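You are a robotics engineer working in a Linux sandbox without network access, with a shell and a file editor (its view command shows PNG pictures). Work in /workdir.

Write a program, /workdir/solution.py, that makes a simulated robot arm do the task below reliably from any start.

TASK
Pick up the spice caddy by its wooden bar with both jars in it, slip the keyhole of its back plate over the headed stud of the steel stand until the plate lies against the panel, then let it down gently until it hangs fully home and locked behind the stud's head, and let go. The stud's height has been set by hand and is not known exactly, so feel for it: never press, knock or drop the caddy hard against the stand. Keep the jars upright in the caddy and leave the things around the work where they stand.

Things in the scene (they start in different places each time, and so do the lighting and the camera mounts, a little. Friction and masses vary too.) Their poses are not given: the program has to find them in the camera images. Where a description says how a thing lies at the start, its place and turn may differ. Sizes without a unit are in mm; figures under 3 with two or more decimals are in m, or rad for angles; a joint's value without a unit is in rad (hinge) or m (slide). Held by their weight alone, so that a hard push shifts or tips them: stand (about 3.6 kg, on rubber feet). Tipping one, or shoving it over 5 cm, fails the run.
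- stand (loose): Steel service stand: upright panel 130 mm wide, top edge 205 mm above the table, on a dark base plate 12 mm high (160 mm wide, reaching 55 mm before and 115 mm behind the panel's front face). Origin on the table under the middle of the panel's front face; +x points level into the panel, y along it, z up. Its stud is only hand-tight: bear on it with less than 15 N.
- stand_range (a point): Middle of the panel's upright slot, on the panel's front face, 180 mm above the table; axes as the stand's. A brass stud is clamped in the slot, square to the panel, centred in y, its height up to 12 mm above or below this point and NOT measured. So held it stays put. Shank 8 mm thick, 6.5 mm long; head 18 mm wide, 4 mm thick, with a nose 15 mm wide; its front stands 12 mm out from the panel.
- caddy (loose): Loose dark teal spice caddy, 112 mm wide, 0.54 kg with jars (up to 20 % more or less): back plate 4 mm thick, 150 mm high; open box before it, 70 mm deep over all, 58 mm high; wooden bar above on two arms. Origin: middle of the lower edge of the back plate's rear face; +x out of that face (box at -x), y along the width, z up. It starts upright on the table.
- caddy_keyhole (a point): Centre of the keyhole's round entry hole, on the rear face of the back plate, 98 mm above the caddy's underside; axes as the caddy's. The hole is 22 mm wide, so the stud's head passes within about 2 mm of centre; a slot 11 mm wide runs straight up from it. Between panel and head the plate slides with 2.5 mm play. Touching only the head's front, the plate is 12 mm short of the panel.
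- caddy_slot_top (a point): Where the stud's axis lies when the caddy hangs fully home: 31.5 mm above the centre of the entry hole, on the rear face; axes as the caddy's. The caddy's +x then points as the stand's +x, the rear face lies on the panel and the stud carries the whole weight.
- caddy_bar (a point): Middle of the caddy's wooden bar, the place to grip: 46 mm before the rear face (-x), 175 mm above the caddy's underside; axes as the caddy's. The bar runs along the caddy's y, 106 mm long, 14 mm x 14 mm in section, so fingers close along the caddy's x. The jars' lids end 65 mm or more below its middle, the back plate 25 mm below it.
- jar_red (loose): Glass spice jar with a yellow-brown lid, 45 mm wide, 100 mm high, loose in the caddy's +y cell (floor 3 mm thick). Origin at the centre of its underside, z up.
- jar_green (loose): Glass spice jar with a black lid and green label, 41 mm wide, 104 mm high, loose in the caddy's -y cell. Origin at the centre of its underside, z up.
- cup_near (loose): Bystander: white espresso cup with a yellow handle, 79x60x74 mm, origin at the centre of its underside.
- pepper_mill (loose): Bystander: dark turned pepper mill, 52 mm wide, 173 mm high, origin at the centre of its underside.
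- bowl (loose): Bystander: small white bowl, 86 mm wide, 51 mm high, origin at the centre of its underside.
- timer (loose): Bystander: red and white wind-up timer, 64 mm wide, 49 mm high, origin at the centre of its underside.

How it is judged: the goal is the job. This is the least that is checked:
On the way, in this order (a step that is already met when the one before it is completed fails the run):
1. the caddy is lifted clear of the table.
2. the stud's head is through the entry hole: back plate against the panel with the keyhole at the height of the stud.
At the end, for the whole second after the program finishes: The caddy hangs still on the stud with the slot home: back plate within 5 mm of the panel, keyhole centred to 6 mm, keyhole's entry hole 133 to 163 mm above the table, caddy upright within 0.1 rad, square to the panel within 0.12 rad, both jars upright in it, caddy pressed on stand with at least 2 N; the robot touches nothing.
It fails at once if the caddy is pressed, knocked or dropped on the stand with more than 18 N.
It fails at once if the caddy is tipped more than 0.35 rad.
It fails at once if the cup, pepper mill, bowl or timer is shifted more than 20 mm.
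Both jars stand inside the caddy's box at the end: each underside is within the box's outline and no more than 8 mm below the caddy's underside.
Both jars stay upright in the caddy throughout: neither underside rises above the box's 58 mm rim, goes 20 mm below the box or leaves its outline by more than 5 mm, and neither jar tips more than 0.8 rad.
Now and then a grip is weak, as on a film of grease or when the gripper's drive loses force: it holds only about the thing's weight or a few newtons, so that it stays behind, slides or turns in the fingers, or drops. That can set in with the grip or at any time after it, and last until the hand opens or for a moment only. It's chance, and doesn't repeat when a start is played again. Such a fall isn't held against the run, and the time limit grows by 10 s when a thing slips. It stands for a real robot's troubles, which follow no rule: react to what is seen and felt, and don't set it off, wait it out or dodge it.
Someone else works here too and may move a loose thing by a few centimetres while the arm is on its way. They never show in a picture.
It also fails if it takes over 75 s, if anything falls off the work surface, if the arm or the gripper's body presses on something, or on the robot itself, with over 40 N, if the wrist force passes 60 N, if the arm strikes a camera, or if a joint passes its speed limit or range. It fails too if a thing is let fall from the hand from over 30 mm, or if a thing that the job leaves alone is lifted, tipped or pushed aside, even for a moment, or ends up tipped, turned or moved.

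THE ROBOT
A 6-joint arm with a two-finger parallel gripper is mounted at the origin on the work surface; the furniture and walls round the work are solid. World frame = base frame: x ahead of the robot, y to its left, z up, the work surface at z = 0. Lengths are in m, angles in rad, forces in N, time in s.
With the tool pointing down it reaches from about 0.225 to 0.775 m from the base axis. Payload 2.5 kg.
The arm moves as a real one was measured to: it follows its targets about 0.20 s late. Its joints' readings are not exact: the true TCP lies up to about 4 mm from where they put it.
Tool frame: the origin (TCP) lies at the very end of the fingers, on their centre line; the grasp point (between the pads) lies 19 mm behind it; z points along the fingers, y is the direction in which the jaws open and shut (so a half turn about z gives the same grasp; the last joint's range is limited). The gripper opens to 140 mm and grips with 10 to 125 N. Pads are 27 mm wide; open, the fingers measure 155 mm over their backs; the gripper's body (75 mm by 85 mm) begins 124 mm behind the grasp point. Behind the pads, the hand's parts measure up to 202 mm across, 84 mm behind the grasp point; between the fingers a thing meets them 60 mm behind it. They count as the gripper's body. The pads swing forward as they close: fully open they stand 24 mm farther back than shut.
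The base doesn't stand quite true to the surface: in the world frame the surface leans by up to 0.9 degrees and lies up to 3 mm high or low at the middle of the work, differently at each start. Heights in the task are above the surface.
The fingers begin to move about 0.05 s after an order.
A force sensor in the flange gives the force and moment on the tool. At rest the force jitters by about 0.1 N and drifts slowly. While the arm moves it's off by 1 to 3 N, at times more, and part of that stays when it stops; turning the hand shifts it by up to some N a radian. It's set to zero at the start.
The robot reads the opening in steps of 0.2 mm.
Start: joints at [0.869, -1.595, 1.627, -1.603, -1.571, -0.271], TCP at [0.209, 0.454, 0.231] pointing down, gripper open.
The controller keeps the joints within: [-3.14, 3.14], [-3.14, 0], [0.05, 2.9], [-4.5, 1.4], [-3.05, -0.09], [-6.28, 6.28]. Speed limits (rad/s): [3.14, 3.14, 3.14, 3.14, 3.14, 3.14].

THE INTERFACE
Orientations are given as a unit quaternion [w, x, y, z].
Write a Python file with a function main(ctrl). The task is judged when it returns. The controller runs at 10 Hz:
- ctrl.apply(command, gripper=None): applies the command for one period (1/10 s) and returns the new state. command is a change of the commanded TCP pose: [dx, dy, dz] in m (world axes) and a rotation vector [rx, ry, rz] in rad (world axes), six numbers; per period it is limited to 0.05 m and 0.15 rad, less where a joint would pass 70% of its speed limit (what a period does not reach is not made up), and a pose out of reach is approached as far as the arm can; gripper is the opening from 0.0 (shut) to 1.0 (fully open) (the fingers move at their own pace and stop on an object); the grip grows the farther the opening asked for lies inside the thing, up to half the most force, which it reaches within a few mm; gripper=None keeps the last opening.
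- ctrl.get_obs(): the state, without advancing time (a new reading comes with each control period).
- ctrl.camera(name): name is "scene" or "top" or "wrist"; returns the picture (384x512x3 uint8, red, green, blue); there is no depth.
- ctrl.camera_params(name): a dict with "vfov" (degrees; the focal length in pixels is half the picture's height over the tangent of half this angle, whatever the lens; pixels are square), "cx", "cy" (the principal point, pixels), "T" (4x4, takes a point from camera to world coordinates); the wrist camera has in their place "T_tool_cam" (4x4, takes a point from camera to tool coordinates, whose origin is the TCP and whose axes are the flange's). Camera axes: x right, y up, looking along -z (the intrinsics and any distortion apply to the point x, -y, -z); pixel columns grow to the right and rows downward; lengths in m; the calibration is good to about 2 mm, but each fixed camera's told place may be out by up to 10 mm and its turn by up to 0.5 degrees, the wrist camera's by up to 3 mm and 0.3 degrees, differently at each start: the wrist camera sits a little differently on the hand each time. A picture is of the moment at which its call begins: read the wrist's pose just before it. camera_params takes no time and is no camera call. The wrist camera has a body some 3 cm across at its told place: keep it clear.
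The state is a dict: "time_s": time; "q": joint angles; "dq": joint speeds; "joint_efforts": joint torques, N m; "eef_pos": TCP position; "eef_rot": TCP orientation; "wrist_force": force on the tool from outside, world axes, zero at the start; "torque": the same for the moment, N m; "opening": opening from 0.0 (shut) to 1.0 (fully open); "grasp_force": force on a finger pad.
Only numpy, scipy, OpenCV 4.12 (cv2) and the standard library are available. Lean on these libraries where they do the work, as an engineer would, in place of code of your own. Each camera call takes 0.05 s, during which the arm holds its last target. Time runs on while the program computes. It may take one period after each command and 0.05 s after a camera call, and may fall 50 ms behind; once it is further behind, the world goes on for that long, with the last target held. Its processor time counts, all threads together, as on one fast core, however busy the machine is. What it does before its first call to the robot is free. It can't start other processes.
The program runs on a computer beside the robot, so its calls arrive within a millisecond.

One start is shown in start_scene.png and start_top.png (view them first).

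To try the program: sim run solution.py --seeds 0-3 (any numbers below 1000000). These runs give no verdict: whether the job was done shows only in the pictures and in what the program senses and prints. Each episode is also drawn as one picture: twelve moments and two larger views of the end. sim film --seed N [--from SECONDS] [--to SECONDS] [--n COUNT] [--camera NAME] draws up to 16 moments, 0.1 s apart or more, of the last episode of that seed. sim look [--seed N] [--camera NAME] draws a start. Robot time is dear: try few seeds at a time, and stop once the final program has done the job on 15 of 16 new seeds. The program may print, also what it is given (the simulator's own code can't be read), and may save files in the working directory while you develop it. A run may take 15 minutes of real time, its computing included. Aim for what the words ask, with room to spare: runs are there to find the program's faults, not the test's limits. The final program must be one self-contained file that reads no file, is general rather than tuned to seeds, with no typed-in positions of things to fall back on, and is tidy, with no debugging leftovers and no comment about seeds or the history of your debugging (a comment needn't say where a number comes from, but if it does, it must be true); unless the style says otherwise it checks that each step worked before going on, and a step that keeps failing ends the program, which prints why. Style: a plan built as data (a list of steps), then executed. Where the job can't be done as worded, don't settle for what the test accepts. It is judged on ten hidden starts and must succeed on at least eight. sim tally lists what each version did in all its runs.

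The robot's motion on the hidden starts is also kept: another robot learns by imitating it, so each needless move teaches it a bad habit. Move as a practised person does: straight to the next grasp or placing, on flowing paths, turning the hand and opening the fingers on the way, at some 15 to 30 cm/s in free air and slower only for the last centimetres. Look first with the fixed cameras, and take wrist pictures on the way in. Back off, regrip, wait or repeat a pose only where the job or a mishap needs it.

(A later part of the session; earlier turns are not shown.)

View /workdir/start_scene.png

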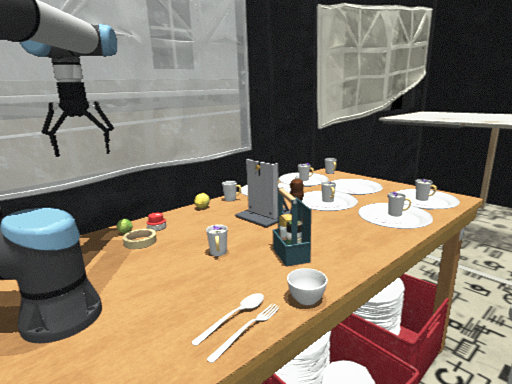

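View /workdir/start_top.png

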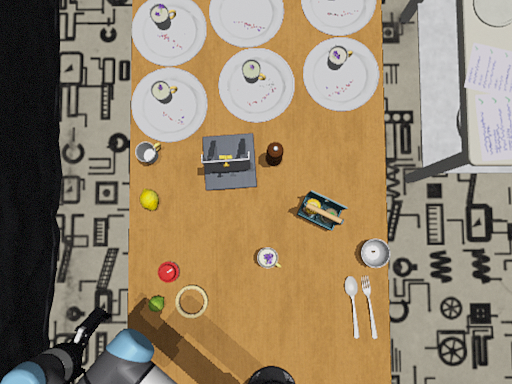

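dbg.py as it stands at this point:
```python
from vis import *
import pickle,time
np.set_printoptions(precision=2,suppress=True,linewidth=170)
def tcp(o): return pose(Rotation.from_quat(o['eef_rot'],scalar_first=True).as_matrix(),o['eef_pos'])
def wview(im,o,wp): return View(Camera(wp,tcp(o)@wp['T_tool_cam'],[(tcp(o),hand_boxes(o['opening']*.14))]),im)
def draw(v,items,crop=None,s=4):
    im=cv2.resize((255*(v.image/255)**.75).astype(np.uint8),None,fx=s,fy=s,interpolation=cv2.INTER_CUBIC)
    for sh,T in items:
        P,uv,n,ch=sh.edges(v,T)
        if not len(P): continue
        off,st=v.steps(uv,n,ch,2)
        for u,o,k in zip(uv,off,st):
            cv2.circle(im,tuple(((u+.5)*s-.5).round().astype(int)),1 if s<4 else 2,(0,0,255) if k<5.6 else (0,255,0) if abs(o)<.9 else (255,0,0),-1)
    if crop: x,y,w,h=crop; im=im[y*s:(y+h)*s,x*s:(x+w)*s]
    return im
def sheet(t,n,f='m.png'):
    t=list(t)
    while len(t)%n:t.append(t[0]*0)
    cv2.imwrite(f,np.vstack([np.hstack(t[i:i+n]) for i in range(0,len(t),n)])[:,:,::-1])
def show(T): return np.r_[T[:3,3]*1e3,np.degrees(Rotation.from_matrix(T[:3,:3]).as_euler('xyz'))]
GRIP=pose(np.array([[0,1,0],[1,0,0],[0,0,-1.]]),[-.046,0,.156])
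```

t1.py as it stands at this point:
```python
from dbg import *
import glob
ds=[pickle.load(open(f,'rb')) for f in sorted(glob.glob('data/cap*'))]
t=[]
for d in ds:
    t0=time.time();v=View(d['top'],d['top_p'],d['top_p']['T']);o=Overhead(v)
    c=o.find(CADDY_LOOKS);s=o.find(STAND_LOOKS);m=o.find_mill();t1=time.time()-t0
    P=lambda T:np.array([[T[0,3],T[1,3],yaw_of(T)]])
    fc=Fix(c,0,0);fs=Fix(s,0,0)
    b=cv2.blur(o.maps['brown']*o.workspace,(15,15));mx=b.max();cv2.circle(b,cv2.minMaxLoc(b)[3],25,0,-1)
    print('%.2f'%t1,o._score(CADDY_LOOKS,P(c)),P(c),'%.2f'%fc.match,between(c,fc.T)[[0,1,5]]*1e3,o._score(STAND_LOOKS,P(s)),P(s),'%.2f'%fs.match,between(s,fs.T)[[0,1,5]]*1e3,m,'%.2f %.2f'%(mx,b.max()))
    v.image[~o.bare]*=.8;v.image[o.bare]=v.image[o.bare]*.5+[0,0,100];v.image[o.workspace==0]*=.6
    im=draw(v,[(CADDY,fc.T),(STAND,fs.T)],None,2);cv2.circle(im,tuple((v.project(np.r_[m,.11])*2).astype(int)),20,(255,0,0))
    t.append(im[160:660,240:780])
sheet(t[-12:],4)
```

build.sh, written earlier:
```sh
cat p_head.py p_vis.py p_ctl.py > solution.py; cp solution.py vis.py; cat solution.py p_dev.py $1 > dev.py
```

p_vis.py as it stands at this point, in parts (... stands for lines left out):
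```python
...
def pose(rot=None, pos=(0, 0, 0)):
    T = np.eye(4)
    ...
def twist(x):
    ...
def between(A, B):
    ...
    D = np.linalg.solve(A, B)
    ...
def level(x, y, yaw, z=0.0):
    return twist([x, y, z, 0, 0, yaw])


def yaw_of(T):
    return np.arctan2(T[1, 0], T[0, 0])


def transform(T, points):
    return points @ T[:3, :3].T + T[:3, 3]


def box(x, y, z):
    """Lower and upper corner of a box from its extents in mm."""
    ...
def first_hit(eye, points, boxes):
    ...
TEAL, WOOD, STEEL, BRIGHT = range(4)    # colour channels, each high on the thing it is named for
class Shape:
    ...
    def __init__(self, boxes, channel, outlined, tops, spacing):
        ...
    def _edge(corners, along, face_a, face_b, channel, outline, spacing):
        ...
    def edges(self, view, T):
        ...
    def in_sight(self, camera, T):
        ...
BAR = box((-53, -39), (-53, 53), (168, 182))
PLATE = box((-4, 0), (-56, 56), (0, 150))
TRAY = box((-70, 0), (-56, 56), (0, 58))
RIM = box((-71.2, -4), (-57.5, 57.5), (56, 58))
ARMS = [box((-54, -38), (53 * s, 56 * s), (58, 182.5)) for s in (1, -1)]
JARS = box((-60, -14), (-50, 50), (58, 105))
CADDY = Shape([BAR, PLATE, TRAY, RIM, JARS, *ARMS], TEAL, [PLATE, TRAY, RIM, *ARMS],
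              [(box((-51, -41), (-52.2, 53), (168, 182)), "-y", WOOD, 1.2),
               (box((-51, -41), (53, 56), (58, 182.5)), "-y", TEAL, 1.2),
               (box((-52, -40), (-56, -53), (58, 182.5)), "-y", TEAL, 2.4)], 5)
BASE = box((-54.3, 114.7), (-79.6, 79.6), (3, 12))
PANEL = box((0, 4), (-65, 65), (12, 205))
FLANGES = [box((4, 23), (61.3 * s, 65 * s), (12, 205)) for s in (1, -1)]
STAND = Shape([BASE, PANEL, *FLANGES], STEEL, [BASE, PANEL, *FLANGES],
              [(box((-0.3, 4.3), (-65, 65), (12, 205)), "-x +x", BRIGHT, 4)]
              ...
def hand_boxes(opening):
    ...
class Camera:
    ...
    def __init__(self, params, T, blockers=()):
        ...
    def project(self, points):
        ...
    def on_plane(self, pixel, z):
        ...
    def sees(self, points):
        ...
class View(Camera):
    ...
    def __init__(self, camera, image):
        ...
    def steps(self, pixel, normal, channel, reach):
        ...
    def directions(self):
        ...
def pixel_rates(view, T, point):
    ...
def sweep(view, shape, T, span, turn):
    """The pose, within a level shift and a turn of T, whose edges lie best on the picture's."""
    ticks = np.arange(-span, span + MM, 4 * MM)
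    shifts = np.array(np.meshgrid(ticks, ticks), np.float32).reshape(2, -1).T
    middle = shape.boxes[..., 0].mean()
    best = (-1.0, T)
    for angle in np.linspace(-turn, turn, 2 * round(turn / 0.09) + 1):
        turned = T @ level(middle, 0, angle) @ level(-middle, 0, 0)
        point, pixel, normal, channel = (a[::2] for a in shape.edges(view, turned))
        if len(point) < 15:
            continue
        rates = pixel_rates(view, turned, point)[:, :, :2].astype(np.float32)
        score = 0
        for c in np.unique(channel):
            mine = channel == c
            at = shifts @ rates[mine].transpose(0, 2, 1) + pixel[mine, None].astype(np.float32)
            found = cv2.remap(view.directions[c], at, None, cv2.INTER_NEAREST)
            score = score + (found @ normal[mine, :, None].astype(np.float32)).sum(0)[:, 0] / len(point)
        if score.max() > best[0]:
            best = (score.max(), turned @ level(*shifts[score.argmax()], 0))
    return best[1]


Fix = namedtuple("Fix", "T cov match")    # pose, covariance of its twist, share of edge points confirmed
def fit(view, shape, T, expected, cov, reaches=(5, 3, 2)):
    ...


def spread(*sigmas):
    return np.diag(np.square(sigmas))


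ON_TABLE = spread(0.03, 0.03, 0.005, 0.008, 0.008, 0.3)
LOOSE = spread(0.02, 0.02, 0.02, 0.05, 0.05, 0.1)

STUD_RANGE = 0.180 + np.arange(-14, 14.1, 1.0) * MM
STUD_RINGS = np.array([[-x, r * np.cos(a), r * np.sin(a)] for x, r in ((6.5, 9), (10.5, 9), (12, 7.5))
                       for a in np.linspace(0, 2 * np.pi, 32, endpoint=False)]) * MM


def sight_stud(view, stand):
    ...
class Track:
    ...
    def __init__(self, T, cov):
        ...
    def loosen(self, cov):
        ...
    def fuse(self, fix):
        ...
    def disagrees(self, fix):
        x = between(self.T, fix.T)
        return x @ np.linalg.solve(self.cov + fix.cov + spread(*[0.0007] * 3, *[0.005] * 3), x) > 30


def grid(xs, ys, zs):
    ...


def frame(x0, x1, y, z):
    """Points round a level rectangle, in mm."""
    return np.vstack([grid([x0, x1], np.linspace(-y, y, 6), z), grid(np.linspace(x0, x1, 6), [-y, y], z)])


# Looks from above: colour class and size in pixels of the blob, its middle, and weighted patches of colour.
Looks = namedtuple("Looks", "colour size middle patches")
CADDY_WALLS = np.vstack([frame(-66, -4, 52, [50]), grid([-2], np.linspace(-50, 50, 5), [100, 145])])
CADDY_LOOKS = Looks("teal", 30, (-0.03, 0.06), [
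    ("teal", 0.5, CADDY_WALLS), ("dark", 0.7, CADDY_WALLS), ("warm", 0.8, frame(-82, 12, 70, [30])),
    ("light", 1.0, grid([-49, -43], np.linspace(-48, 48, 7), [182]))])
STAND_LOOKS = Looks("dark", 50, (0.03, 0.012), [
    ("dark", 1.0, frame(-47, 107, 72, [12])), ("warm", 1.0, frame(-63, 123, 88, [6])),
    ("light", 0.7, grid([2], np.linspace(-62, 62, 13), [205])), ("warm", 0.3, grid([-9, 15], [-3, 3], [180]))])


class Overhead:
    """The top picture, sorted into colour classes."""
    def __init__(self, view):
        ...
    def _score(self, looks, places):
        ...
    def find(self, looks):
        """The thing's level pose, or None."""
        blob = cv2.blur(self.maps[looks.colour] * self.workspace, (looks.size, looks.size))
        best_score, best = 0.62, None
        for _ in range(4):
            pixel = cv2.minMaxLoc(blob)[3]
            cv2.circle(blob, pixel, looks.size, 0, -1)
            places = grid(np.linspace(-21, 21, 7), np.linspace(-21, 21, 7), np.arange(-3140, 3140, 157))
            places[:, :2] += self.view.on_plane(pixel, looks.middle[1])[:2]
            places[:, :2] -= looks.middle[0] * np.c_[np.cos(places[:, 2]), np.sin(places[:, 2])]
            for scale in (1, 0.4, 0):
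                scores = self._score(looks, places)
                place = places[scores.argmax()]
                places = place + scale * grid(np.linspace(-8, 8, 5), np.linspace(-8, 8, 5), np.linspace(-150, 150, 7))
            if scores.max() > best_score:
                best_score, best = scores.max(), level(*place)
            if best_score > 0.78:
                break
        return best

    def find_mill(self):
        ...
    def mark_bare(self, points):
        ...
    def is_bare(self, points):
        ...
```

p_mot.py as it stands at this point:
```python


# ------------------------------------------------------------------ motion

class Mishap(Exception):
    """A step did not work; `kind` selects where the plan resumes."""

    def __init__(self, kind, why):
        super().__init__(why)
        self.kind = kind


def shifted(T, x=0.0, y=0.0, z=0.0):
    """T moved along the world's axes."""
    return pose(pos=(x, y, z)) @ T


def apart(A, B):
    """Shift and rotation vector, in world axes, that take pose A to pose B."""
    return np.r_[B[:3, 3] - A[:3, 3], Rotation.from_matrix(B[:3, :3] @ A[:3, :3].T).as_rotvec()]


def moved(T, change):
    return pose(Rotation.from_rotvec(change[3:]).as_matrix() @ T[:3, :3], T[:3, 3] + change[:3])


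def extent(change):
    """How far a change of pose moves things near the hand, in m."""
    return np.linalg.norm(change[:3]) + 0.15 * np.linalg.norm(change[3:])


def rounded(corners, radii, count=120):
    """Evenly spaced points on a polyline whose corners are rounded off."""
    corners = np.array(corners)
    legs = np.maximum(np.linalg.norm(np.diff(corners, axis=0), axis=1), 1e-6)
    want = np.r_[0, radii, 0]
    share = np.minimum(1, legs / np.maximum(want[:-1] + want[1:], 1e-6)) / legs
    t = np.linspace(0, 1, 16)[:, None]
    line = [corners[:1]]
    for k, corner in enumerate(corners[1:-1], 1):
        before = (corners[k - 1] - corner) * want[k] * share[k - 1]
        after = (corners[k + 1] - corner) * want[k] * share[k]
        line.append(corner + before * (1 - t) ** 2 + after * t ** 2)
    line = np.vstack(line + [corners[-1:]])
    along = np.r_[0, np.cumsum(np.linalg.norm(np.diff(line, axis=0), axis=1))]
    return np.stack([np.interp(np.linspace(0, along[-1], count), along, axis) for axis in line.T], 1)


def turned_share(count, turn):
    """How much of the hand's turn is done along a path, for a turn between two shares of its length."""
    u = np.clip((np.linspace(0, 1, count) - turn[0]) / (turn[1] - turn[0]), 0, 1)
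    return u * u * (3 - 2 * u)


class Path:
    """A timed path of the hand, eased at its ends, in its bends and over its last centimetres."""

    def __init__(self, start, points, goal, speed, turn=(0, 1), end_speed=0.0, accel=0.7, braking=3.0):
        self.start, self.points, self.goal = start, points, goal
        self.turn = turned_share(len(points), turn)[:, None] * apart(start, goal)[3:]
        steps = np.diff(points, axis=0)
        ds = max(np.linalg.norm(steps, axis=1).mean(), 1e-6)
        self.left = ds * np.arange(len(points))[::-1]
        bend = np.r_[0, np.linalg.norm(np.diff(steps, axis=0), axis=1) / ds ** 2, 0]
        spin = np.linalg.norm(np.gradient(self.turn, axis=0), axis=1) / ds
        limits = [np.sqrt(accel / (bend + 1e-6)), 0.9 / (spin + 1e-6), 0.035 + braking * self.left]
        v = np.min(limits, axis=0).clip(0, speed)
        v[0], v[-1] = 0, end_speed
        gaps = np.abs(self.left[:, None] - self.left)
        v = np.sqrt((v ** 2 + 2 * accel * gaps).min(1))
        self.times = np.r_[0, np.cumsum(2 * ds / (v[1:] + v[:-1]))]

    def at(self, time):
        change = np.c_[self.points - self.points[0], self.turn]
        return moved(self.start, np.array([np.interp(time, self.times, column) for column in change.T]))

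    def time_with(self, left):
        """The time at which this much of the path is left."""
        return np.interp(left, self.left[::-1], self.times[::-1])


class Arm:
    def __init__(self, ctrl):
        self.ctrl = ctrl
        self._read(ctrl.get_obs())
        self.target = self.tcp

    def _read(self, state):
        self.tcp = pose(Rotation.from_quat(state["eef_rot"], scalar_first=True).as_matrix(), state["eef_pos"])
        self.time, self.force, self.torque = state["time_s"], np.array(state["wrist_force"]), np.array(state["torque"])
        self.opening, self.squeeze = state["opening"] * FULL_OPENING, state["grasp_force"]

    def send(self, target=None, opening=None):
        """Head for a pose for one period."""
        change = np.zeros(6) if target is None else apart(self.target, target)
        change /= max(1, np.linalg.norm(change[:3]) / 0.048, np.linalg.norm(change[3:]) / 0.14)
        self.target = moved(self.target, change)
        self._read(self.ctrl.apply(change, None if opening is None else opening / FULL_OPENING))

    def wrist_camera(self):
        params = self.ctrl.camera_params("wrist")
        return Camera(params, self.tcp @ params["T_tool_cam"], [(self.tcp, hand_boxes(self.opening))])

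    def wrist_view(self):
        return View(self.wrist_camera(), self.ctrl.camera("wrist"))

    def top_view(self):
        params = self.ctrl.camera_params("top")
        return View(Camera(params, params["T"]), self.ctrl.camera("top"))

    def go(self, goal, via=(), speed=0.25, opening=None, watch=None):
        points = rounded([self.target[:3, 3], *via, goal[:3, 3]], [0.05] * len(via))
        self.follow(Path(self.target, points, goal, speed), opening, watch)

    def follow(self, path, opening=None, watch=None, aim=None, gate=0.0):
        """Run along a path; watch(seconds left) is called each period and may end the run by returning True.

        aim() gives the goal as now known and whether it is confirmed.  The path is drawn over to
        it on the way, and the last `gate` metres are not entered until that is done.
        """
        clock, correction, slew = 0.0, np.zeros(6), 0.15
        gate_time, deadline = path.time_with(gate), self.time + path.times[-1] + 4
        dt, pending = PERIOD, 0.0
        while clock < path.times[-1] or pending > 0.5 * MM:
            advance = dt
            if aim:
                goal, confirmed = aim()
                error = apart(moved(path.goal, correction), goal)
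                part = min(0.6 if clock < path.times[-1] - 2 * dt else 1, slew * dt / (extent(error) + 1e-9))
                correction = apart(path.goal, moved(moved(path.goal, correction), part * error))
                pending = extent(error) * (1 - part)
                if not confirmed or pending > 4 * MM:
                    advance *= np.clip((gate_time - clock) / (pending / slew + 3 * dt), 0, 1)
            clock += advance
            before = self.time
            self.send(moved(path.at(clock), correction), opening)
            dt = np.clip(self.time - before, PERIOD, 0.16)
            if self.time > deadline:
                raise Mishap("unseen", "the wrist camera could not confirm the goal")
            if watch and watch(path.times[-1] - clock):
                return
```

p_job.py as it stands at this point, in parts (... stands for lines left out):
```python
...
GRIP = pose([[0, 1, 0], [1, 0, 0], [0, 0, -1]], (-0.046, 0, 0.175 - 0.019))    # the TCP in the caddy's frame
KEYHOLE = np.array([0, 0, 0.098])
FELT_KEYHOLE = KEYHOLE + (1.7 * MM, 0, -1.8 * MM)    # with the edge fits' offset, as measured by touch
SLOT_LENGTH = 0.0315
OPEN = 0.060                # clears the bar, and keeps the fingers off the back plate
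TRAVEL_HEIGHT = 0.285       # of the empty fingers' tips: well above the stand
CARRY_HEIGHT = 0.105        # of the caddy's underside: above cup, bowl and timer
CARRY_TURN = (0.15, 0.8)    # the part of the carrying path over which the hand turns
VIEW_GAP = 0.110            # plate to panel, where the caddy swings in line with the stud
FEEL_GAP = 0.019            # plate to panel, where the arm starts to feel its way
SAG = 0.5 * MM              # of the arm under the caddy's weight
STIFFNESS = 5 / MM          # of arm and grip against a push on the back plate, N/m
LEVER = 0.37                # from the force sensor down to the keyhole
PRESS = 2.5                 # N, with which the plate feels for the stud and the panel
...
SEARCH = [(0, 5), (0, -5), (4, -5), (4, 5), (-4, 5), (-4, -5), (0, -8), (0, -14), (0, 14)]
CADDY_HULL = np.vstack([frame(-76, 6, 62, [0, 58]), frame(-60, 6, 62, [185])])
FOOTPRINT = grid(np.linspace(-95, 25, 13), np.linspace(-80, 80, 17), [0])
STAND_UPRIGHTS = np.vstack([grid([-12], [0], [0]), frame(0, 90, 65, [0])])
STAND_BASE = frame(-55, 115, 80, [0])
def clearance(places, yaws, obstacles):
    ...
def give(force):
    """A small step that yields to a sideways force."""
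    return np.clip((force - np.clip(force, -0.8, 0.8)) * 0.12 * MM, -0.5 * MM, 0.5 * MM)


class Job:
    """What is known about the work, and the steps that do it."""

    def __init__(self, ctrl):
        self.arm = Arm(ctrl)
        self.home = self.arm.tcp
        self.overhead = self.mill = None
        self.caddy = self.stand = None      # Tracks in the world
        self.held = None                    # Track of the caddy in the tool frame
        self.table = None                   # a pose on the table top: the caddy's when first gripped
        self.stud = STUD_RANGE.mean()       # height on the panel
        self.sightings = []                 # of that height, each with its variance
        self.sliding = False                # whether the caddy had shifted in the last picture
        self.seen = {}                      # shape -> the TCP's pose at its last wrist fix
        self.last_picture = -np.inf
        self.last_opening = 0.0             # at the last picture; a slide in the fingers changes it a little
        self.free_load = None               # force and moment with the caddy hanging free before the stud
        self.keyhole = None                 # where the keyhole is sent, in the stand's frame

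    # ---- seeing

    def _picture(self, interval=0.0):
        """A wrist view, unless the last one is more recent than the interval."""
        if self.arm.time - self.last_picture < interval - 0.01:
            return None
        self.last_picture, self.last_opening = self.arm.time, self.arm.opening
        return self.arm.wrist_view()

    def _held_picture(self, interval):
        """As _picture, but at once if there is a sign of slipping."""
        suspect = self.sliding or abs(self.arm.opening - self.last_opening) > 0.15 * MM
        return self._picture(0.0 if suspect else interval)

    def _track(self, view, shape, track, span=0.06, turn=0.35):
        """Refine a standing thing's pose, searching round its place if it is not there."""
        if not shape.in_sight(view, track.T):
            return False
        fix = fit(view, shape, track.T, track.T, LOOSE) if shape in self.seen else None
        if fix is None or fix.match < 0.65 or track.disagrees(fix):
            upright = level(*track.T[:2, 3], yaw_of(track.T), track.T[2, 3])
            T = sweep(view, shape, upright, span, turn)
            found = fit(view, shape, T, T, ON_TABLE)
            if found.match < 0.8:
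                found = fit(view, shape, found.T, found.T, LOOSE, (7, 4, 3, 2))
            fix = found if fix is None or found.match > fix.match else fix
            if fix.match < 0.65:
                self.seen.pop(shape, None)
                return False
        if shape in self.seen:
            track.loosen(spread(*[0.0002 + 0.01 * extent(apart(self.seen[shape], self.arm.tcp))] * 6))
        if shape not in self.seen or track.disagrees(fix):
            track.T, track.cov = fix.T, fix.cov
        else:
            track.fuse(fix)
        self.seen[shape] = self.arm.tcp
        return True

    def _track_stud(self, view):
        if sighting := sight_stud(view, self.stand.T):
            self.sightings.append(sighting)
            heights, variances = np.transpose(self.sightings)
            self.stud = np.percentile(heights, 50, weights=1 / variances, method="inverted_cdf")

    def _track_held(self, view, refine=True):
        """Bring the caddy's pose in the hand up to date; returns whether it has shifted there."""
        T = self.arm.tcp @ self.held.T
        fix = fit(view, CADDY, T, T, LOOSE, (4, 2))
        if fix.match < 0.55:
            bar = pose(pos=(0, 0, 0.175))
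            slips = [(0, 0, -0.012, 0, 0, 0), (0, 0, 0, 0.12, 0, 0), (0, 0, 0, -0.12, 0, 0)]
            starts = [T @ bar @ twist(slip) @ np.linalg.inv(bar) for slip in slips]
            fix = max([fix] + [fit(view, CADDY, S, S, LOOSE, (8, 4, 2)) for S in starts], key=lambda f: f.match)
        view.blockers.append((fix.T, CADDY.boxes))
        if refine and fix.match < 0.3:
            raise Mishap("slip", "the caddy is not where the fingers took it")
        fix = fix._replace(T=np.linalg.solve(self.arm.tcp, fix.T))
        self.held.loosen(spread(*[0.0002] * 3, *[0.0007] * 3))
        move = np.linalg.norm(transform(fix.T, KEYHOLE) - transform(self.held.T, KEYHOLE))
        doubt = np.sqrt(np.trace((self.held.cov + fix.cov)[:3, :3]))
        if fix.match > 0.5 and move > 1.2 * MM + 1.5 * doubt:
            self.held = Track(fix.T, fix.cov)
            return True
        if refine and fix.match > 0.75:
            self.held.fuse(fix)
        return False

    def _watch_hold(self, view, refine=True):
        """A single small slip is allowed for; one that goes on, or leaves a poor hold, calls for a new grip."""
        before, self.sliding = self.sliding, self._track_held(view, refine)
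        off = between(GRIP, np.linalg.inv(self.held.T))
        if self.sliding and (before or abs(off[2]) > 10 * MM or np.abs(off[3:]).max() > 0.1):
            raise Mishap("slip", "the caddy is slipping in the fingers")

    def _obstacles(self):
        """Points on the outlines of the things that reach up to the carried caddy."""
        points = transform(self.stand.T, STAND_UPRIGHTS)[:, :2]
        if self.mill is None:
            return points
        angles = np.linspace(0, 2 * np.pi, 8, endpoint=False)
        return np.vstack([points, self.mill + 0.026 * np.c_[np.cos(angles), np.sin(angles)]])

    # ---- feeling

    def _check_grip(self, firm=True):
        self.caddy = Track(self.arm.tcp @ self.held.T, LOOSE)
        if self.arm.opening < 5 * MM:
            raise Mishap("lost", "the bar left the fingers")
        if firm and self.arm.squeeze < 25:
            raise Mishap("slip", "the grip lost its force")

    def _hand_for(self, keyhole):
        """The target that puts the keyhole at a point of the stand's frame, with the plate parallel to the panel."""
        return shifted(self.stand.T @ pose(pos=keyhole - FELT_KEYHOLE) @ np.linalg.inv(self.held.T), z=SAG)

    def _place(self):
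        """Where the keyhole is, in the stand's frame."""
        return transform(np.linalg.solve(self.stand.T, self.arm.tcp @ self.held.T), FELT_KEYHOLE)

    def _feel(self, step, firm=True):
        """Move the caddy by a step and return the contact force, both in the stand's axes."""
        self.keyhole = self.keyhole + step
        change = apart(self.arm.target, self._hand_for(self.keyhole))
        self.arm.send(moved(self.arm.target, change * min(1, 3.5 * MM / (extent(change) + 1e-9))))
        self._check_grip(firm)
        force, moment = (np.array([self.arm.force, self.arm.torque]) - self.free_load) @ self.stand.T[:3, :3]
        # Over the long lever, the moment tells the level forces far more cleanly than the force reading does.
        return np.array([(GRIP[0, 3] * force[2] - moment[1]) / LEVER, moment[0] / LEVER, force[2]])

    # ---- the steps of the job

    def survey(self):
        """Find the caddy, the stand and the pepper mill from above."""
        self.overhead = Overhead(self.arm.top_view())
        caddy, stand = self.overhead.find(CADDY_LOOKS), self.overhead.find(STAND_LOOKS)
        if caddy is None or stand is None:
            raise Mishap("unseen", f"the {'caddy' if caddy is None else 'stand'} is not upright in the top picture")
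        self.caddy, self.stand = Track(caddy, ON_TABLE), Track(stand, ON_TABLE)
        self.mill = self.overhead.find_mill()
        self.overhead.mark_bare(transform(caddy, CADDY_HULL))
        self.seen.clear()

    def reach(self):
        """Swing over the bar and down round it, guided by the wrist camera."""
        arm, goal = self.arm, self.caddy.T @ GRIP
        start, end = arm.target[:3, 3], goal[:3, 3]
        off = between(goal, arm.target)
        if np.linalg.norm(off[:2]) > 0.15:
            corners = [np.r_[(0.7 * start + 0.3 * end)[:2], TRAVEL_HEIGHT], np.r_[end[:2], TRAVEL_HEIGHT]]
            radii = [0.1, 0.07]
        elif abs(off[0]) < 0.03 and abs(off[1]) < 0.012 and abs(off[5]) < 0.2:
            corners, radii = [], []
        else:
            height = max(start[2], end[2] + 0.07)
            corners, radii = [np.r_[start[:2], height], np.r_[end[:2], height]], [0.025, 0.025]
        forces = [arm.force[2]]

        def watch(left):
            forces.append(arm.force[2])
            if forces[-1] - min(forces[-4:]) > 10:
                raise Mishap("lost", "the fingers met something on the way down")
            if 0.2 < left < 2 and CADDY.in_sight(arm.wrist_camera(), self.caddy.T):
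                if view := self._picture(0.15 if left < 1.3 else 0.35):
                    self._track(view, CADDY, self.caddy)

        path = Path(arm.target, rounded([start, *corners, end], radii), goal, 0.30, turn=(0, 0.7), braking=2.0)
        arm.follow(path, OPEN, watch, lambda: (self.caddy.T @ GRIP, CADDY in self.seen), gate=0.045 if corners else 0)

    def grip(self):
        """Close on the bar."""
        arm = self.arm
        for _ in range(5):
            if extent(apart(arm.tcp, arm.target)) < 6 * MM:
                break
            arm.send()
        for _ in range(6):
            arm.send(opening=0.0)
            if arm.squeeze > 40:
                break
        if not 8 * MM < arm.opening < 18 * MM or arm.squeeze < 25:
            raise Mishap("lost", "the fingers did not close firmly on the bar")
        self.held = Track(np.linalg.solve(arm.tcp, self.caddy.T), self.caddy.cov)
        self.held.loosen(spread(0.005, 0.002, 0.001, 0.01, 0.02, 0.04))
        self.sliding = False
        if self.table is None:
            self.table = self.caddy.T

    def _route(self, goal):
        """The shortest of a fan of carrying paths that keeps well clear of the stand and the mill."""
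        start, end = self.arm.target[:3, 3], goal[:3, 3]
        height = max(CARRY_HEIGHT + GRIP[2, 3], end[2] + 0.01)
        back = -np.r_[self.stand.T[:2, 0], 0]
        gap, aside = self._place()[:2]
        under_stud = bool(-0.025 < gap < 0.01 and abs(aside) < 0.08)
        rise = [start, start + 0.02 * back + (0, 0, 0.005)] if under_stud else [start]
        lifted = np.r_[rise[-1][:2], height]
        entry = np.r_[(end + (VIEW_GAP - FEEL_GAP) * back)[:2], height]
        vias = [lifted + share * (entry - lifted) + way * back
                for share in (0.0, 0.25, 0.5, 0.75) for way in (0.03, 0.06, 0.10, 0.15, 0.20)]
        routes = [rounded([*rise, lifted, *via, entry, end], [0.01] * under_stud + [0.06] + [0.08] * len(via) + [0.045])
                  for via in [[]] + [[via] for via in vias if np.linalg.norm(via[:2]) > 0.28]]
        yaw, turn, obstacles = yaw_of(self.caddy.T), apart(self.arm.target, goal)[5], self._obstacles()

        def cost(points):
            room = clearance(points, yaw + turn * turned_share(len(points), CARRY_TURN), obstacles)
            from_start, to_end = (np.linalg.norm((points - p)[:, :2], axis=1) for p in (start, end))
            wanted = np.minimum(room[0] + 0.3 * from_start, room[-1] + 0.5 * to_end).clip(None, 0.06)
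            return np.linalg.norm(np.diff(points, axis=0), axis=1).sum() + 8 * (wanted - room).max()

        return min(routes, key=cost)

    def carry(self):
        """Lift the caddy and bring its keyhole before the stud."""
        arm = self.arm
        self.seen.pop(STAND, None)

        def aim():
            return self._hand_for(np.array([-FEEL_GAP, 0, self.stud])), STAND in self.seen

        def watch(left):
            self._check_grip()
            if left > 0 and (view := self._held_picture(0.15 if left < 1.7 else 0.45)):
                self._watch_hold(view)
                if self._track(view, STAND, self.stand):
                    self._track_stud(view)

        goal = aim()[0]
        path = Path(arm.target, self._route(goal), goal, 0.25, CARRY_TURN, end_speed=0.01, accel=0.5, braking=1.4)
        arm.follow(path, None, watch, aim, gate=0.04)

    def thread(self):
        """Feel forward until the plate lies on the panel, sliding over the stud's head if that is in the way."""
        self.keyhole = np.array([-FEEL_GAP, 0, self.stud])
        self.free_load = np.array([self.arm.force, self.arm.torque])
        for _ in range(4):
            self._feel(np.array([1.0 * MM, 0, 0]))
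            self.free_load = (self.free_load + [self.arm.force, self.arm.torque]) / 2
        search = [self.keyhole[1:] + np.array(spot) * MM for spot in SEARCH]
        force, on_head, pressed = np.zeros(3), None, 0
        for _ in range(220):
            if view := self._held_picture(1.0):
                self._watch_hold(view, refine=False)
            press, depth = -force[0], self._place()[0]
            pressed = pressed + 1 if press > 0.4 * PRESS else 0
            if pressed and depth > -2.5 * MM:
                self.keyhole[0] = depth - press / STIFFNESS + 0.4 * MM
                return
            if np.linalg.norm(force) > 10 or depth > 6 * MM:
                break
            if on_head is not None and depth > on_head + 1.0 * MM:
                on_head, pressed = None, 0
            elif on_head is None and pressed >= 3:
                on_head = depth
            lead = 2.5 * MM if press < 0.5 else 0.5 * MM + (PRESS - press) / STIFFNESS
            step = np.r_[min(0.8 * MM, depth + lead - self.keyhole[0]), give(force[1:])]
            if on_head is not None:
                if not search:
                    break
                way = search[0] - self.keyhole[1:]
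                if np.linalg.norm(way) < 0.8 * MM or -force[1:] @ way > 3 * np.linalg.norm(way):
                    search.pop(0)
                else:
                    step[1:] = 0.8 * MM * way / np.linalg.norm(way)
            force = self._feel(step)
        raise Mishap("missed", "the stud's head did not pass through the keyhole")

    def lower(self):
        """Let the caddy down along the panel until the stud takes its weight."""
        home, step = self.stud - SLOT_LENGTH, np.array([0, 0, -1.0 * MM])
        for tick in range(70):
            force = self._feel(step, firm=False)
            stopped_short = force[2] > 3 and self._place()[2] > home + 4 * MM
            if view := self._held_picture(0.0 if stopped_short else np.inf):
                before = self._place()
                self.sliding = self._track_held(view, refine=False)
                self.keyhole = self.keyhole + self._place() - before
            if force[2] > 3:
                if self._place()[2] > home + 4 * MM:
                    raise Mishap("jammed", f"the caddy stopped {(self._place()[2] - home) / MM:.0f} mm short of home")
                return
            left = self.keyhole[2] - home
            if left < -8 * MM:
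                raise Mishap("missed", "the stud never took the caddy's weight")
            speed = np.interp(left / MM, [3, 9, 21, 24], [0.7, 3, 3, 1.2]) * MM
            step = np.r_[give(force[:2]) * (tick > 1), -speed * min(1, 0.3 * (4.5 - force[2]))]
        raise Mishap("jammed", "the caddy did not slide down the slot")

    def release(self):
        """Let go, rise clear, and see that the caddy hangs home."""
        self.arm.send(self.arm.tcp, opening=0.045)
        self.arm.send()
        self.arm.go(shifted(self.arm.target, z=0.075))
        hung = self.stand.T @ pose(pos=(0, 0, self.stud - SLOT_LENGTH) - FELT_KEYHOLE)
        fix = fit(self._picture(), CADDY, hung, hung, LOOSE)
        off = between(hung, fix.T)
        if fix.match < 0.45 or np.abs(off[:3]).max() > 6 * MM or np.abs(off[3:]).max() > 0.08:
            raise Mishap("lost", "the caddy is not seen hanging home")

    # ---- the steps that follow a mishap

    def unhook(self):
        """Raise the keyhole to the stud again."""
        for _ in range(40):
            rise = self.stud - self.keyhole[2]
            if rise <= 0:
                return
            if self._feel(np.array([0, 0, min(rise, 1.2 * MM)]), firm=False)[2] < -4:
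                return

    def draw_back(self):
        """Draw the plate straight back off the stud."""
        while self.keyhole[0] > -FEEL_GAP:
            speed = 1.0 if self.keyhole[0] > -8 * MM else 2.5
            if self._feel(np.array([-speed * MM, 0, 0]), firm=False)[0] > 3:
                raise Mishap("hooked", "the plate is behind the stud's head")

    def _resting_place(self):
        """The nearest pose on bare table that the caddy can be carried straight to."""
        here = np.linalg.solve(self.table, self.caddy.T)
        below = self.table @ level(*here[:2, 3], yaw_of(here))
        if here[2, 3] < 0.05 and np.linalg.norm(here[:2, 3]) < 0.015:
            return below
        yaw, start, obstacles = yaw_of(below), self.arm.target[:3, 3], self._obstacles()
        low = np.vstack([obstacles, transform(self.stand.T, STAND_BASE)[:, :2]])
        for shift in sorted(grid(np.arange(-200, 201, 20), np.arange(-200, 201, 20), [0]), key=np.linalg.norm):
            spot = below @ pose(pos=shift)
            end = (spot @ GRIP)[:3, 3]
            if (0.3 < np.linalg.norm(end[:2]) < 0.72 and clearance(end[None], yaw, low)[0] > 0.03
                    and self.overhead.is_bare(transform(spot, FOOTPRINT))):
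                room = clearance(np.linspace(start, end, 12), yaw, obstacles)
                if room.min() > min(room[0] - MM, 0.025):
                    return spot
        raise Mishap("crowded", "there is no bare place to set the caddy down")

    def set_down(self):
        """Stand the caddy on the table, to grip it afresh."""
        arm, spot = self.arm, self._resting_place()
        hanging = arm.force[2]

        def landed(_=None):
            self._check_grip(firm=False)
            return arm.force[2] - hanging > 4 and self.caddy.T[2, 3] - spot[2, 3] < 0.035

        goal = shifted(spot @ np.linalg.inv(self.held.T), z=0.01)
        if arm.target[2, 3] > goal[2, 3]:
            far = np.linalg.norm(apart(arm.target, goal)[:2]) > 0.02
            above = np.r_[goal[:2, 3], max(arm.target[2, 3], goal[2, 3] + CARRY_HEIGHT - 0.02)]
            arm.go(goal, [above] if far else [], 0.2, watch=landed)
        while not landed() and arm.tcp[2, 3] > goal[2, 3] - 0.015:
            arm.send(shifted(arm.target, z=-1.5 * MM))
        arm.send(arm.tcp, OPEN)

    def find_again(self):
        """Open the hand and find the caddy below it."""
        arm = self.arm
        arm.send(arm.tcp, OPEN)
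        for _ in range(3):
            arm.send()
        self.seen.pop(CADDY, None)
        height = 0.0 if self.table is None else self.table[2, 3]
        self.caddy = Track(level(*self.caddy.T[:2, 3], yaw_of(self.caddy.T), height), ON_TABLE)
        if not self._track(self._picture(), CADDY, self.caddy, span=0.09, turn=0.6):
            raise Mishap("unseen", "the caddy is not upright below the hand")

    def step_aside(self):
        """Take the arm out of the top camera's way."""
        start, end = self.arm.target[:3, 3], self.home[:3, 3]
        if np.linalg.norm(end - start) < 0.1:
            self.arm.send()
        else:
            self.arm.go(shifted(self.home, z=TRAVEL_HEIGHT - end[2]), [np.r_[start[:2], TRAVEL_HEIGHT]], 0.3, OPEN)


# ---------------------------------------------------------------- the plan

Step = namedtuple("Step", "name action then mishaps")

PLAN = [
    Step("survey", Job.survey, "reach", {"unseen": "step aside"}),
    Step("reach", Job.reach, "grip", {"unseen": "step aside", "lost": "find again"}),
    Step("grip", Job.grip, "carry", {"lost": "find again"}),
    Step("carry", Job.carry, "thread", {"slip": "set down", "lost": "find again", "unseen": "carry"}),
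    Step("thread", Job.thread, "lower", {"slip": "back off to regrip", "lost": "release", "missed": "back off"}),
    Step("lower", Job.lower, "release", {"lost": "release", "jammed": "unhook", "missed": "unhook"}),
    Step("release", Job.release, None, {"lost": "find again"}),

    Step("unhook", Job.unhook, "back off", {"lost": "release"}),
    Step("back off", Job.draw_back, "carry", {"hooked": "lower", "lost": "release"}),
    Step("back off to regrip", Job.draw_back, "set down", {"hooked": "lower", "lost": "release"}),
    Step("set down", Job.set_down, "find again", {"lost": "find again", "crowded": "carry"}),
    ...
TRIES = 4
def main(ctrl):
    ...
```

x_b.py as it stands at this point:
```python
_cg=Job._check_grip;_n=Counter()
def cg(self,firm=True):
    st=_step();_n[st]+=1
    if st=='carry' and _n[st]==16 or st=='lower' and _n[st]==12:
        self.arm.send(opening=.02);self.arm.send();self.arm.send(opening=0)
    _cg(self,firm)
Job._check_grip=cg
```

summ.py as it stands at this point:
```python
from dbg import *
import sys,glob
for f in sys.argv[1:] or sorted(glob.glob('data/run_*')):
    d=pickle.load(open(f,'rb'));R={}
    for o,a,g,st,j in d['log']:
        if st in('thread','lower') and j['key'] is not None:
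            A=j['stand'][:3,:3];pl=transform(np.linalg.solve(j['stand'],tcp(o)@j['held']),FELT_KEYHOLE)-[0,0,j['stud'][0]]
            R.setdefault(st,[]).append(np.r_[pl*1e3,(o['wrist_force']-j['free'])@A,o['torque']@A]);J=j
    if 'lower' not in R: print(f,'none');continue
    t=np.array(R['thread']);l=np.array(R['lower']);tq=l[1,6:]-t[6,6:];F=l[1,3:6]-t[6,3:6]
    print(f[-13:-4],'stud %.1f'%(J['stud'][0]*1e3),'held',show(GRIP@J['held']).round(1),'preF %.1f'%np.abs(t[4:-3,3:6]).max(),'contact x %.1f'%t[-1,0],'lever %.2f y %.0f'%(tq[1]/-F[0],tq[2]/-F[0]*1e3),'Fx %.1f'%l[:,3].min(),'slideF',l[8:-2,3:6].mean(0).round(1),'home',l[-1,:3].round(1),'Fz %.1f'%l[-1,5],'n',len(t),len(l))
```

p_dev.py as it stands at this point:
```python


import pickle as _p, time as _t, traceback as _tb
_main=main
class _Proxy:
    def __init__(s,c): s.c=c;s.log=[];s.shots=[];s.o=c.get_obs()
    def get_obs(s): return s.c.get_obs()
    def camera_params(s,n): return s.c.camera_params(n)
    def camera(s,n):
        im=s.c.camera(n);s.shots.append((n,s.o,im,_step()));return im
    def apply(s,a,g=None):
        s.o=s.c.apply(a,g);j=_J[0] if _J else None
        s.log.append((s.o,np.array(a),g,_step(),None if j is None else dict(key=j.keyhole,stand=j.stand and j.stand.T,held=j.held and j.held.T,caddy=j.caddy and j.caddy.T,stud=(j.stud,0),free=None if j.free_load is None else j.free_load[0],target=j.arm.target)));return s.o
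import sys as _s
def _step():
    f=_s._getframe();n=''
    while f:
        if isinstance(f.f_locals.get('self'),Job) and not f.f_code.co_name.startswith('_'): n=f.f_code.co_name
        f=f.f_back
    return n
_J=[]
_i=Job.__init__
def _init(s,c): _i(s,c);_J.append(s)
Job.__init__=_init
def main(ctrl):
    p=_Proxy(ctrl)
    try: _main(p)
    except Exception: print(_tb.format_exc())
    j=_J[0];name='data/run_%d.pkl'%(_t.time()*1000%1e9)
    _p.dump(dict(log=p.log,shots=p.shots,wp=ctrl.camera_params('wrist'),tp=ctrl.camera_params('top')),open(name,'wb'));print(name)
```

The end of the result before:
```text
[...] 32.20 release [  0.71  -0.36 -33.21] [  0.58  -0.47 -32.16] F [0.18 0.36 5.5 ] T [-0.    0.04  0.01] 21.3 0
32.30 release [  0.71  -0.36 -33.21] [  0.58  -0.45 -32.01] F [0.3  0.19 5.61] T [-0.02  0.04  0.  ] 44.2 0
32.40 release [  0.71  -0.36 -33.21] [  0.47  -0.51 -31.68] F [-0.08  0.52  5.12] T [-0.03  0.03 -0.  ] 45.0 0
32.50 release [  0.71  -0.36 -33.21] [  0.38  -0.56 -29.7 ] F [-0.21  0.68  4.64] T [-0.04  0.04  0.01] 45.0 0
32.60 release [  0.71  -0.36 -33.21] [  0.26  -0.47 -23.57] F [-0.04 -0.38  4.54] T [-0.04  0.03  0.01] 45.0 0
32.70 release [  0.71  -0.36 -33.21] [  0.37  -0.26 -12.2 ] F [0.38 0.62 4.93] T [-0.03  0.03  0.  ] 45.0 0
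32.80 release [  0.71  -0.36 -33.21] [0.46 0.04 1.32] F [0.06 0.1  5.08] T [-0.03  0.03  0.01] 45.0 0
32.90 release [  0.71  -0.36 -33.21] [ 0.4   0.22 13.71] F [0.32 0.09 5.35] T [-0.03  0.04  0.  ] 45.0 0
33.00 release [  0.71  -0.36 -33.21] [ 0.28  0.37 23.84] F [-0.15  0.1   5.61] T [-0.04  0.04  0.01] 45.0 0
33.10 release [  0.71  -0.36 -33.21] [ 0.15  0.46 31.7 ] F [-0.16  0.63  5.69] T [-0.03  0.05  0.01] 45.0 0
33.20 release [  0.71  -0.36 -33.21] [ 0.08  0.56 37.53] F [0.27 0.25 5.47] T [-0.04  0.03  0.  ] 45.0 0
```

```bash
cd /workdir; rm data/run_217909492.pkl; python3 - <<'E'
def sub(s,a,b):
    assert s.count(a)>=1,a
    return s.replace(a,b)
s=open('p_vis.py').read()
s=sub(s,'''        return x @ np.linalg.solve(self.cov + fix.cov + spread(*[0.0007] * 3, *[0.005] * 3), x) > 30
''','''        doubt = self.cov + fix.cov + spread(*[0.0007] * 3, *[0.005] * 3)
        return extent(x) > 4 * MM and x @ np.linalg.solve(doubt, x) > 30
''')
s=sub(s,'''LOOSE = spread(''','''FLAT = spread(0.03, 0.03, 0.002, 0.003, 0.003, 0.3)
LOOSE = spread(''')
s=sub(s,'''Looks = namedtuple("Looks", "colour size middle patches")''','''Looks = namedtuple("Looks", "shape colour size middle patches")''')
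s=sub(s,'Looks("teal"','Looks(CADDY, "teal"');s=sub(s,'Looks("dark"','Looks(STAND, "dark"')
s=sub(s,"# Looks from above: colour class and size in pixels of the blob, its middle, and weighted patches of colour.","# How a shape looks from above: its blob's colour, size (pixels) and middle (x, z), and weighted patches of colour.")
s=sub(s,'''        """The thing's level pose, or None."""''','''        """The pose of the thing standing upright, or None."""''')
s=sub(s,'''                break
        return best
''','''                break
        if best is None or fit(self.view, looks.shape, best, best, FLAT, (3, 2)).match < 0.55:
            return None
        return best
''')
# pose helpers all live in the geometry section
m=open('p_mot.py').read()
a=m.index("def shifted");b=m.index("def rounded")
helpers=m[a:b];m=m[:a]+m[b:]
s=sub(s,"def transform(",helpers+"def transform(")
open('p_vis.py','w').write(s)
m=sub(m,"path.times[-1] + 4","path.times[-1] + 2.5")
m=sub(m,"opening=None, watch=None):\n        points","opening=None, watch=None, aim=None):\n        points")
m=sub(m,"speed), opening, watch)","speed), opening, watch, aim)")
open('p_mot.py','w').write(m)

s=open('p_job.py').read()
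s=sub(s,'''            if fix.match < 0.65:
                self.seen.pop(shape, None)
''','''            if fix.match < 0.65:
                if fix.match < 0.4:
                    self.seen.pop(shape, None)
''')
s=sub(s,"        self.free_load = None ","        self.empty_force = None             # upward wrist force just before the fingers closed\n        self.free_load = None ")
s=sub(s,'''            arm.send()
        for _ in range(6):''','''            arm.send()
        self.empty_force = arm.force[2]
        for _ in range(6):''')
s=sub(s,'''        arm = self.arm
        self.seen.pop(STAND, None)
''','''        arm, self.keyhole = self.arm, self._place()
        depth, aside, height = self.keyhole
        if self.free_load is not None and depth > -13 * MM and abs(aside) < 0.01 and height > self.stud - 0.04:
            raise Mishap("hooked", "the caddy is still on the stud")
        self.seen.pop(STAND, None)
''')
s=sub(s,'''            if np.linalg.norm(force) > 10 or depth > 6 * MM:
''','''            if np.linalg.norm(force) > 10 or depth > 6 * MM or (on_head is None and pressed > 25):
''')
s=sub(s,"elif on_head is None and pressed >= 3:","elif on_head is None and pressed >= 3 and depth < -8.5 * MM:")
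a=s.index("    def set_down");b=s.index("    def step_aside")
s=s[:a]+'''    def set_down(self):
        """Stand the caddy on the table, to grip it afresh."""
        arm, spot = self.arm, self._resting_place()

        def aim():
            return shifted(spot @ np.linalg.inv(self.held.T), z=0.01), True

        def landed(_=None):
            if view := self._held_picture(0.5):
                self.sliding = self._track_held(view, refine=False)
            self._check_grip(firm=False)
            return arm.force[2] > self.empty_force - 1.5 and self.caddy.T[2, 3] - spot[2, 3] < 0.02

        goal = aim()[0]
        if arm.target[2, 3] > goal[2, 3] and not landed():
            far = np.linalg.norm(apart(arm.target, goal)[:2]) > 0.02
            above = np.r_[goal[:2, 3], max(arm.target[2, 3], goal[2, 3] + CARRY_HEIGHT - 0.02)]
            arm.go(goal, [above] if far else [], 0.2, watch=landed, aim=aim)
        while not landed() and self.caddy.T[2, 3] > spot[2, 3] - 5 * MM:
            arm.send(shifted(arm.target, z=-1.5 * MM))

    def find_again(self):
        """Open the hand and find the caddy: where it was let go, or on the table below."""
        self.arm.send(self.arm.tcp, OPEN)
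        for _ in range(3):
            self.arm.send()
        view, last = self._picture(), self.caddy.T
        fix = fit(view, CADDY, last, last, LOOSE, (7, 4, 3, 2))
        if fix.match > 0.75:
            self.caddy, self.seen[CADDY] = Track(fix.T, fix.cov), self.arm.tcp
            return
        self.seen.pop(CADDY, None)
        height = 0.0 if self.table is None else self.table[2, 3]
        self.caddy = Track(level(*last[:2, 3], yaw_of(last), height), ON_TABLE)
        if not self._track(view, CADDY, self.caddy, span=0.09, turn=0.6):
            raise Mishap("unseen", "the caddy is not upright below the hand")

'''+s[b:]
s=sub(s,'''{"slip": "set down", "lost": "find again", "unseen": "carry"}),''','''{"slip": "set down", "lost": "find again", "unseen": "carry",
                                        "hooked": "unhook"}),''')
s=sub(s,'''{"lost": "find again", "crowded": "carry"}''','''{"lost": "find again", "crowded": "carry", "unseen": "set down"}''')
open('p_job.py','w').write(s)
E
sed -i 's/shots=p.shots,/shots=p.shots[-95:],/' p_dev.py
cat > t1.py <<'E'
from dbg import *
import glob
L=[(d['top'],d['top_p']) for d in [pickle.load(open(f,'rb')) for f in sorted(glob.glob('data/cap*'))]]
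for f in glob.glob('data/run_*')+glob.glob('old/run_2168*'):
    d=pickle.load(open(f,'rb'));L+=[(im,d['tp']) for n,o,im,st in d['shots'] if n=='top']
for im,p in L:
    v=View(Camera(p,p['T']),im);o=Overhead(v);r=[]
    for lk in (CADDY_LOOKS,STAND_LOOKS):
        T=o.find(lk)
        r+=[0,0] if T is None else [o._score(lk,np.array([[T[0,3],T[1,3],yaw_of(T)]]))[0],fit(v,lk.shape,T,T,FLAT,(3,2)).match]
    print(np.array(r),o.find_mill())
E
cat > x_b.py <<'E'
_cg=Job._check_grip;_n=Counter()
def cg(self,firm=True):
    st=_step();_n[st]+=1
    if st=='thread' and _n[st]==3 or st=='thread' and _n[st]==24 or st=='lower' and _n[st]==14:
        print('drop',st,self._place());self.arm.send(opening=.02);self.arm.send();self.arm.send(opening=0);self.arm.send()
    _cg(self,firm)
Job._check_grip=cg
E
sh build.sh x_b.py; python3 t1.py; sim run dev.py --seeds 4
```

```text
[0.89 0.96 0.87 0.92] [0.73 0.07]
[0.92 0.96 0.91 0.99] [0.69 0.  ]
[0.88 0.98 0.91 0.97] [ 0.73 -0.05]
[0.81 0.97 0.9  0.96] [ 0.73 -0.  ]
[0.83 0.88 0.86 0.86] [ 0.74 -0.05]
[0.83 0.98 0.87 0.95] [ 0.68 -0.04]
[0.75 1.   0.91 1.  ] [0.69 0.04]
[0.8  0.94 0.88 0.94] [0.76 0.02]
[0.84 1.   0.93 0.94] [ 0.71 -0.01]
[0.77 1.   0.9  1.  ] [0.72 0.01]
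[0.87 1.   0.9  0.96] [ 0.73 -0.06]
[0.87 1.   0.92 0.97] [ 0.7  -0.01]
[0.81 0.95 0.93 0.97] [0.74 0.03]
[0.92 0.96 0.91 0.99] [0.69 0.  ]
[0.87 1.   0.92 0.97] [ 0.7  -0.01]
[0.81 0.95 0.93 0.97] [0.74 0.03]
[0.88 1.   0.9  0.97] [ 0.73 -0.06]
[0.77 1.   0.9  1.  ] [0.72 0.01]
seed 4: ran (13.77 s, 0.07 s of it while the program computed)
  peaks (forces smoothed over 0.04 s; joint_speed as a share of its limit): {'wrist_N': 9.05, 'joint_speed': 0.34}
  printed:
    drop thread [-1.82009278e-02 -9.88322866e-05  1.89956951e-01]
    8.2 s, thread: the bar left the fingers
    9.3 s, release: the caddy is not seen hanging home
    9.8 s, find again: the caddy is not upright below the hand
    12.0 s, survey: the caddy is not upright in the top picture
    12.1 s, survey: the caddy is not upright in the top picture
    12.3 s, survey: the caddy is not upright in the top picture
    12.4 s, survey: the caddy is not upright in the top picture
    Giving up: 'survey' keeps failing.
    data/run_218136271.pkl
seed 4 drawn, picture: /workdir/pics/film_37_4.png
1 run
```

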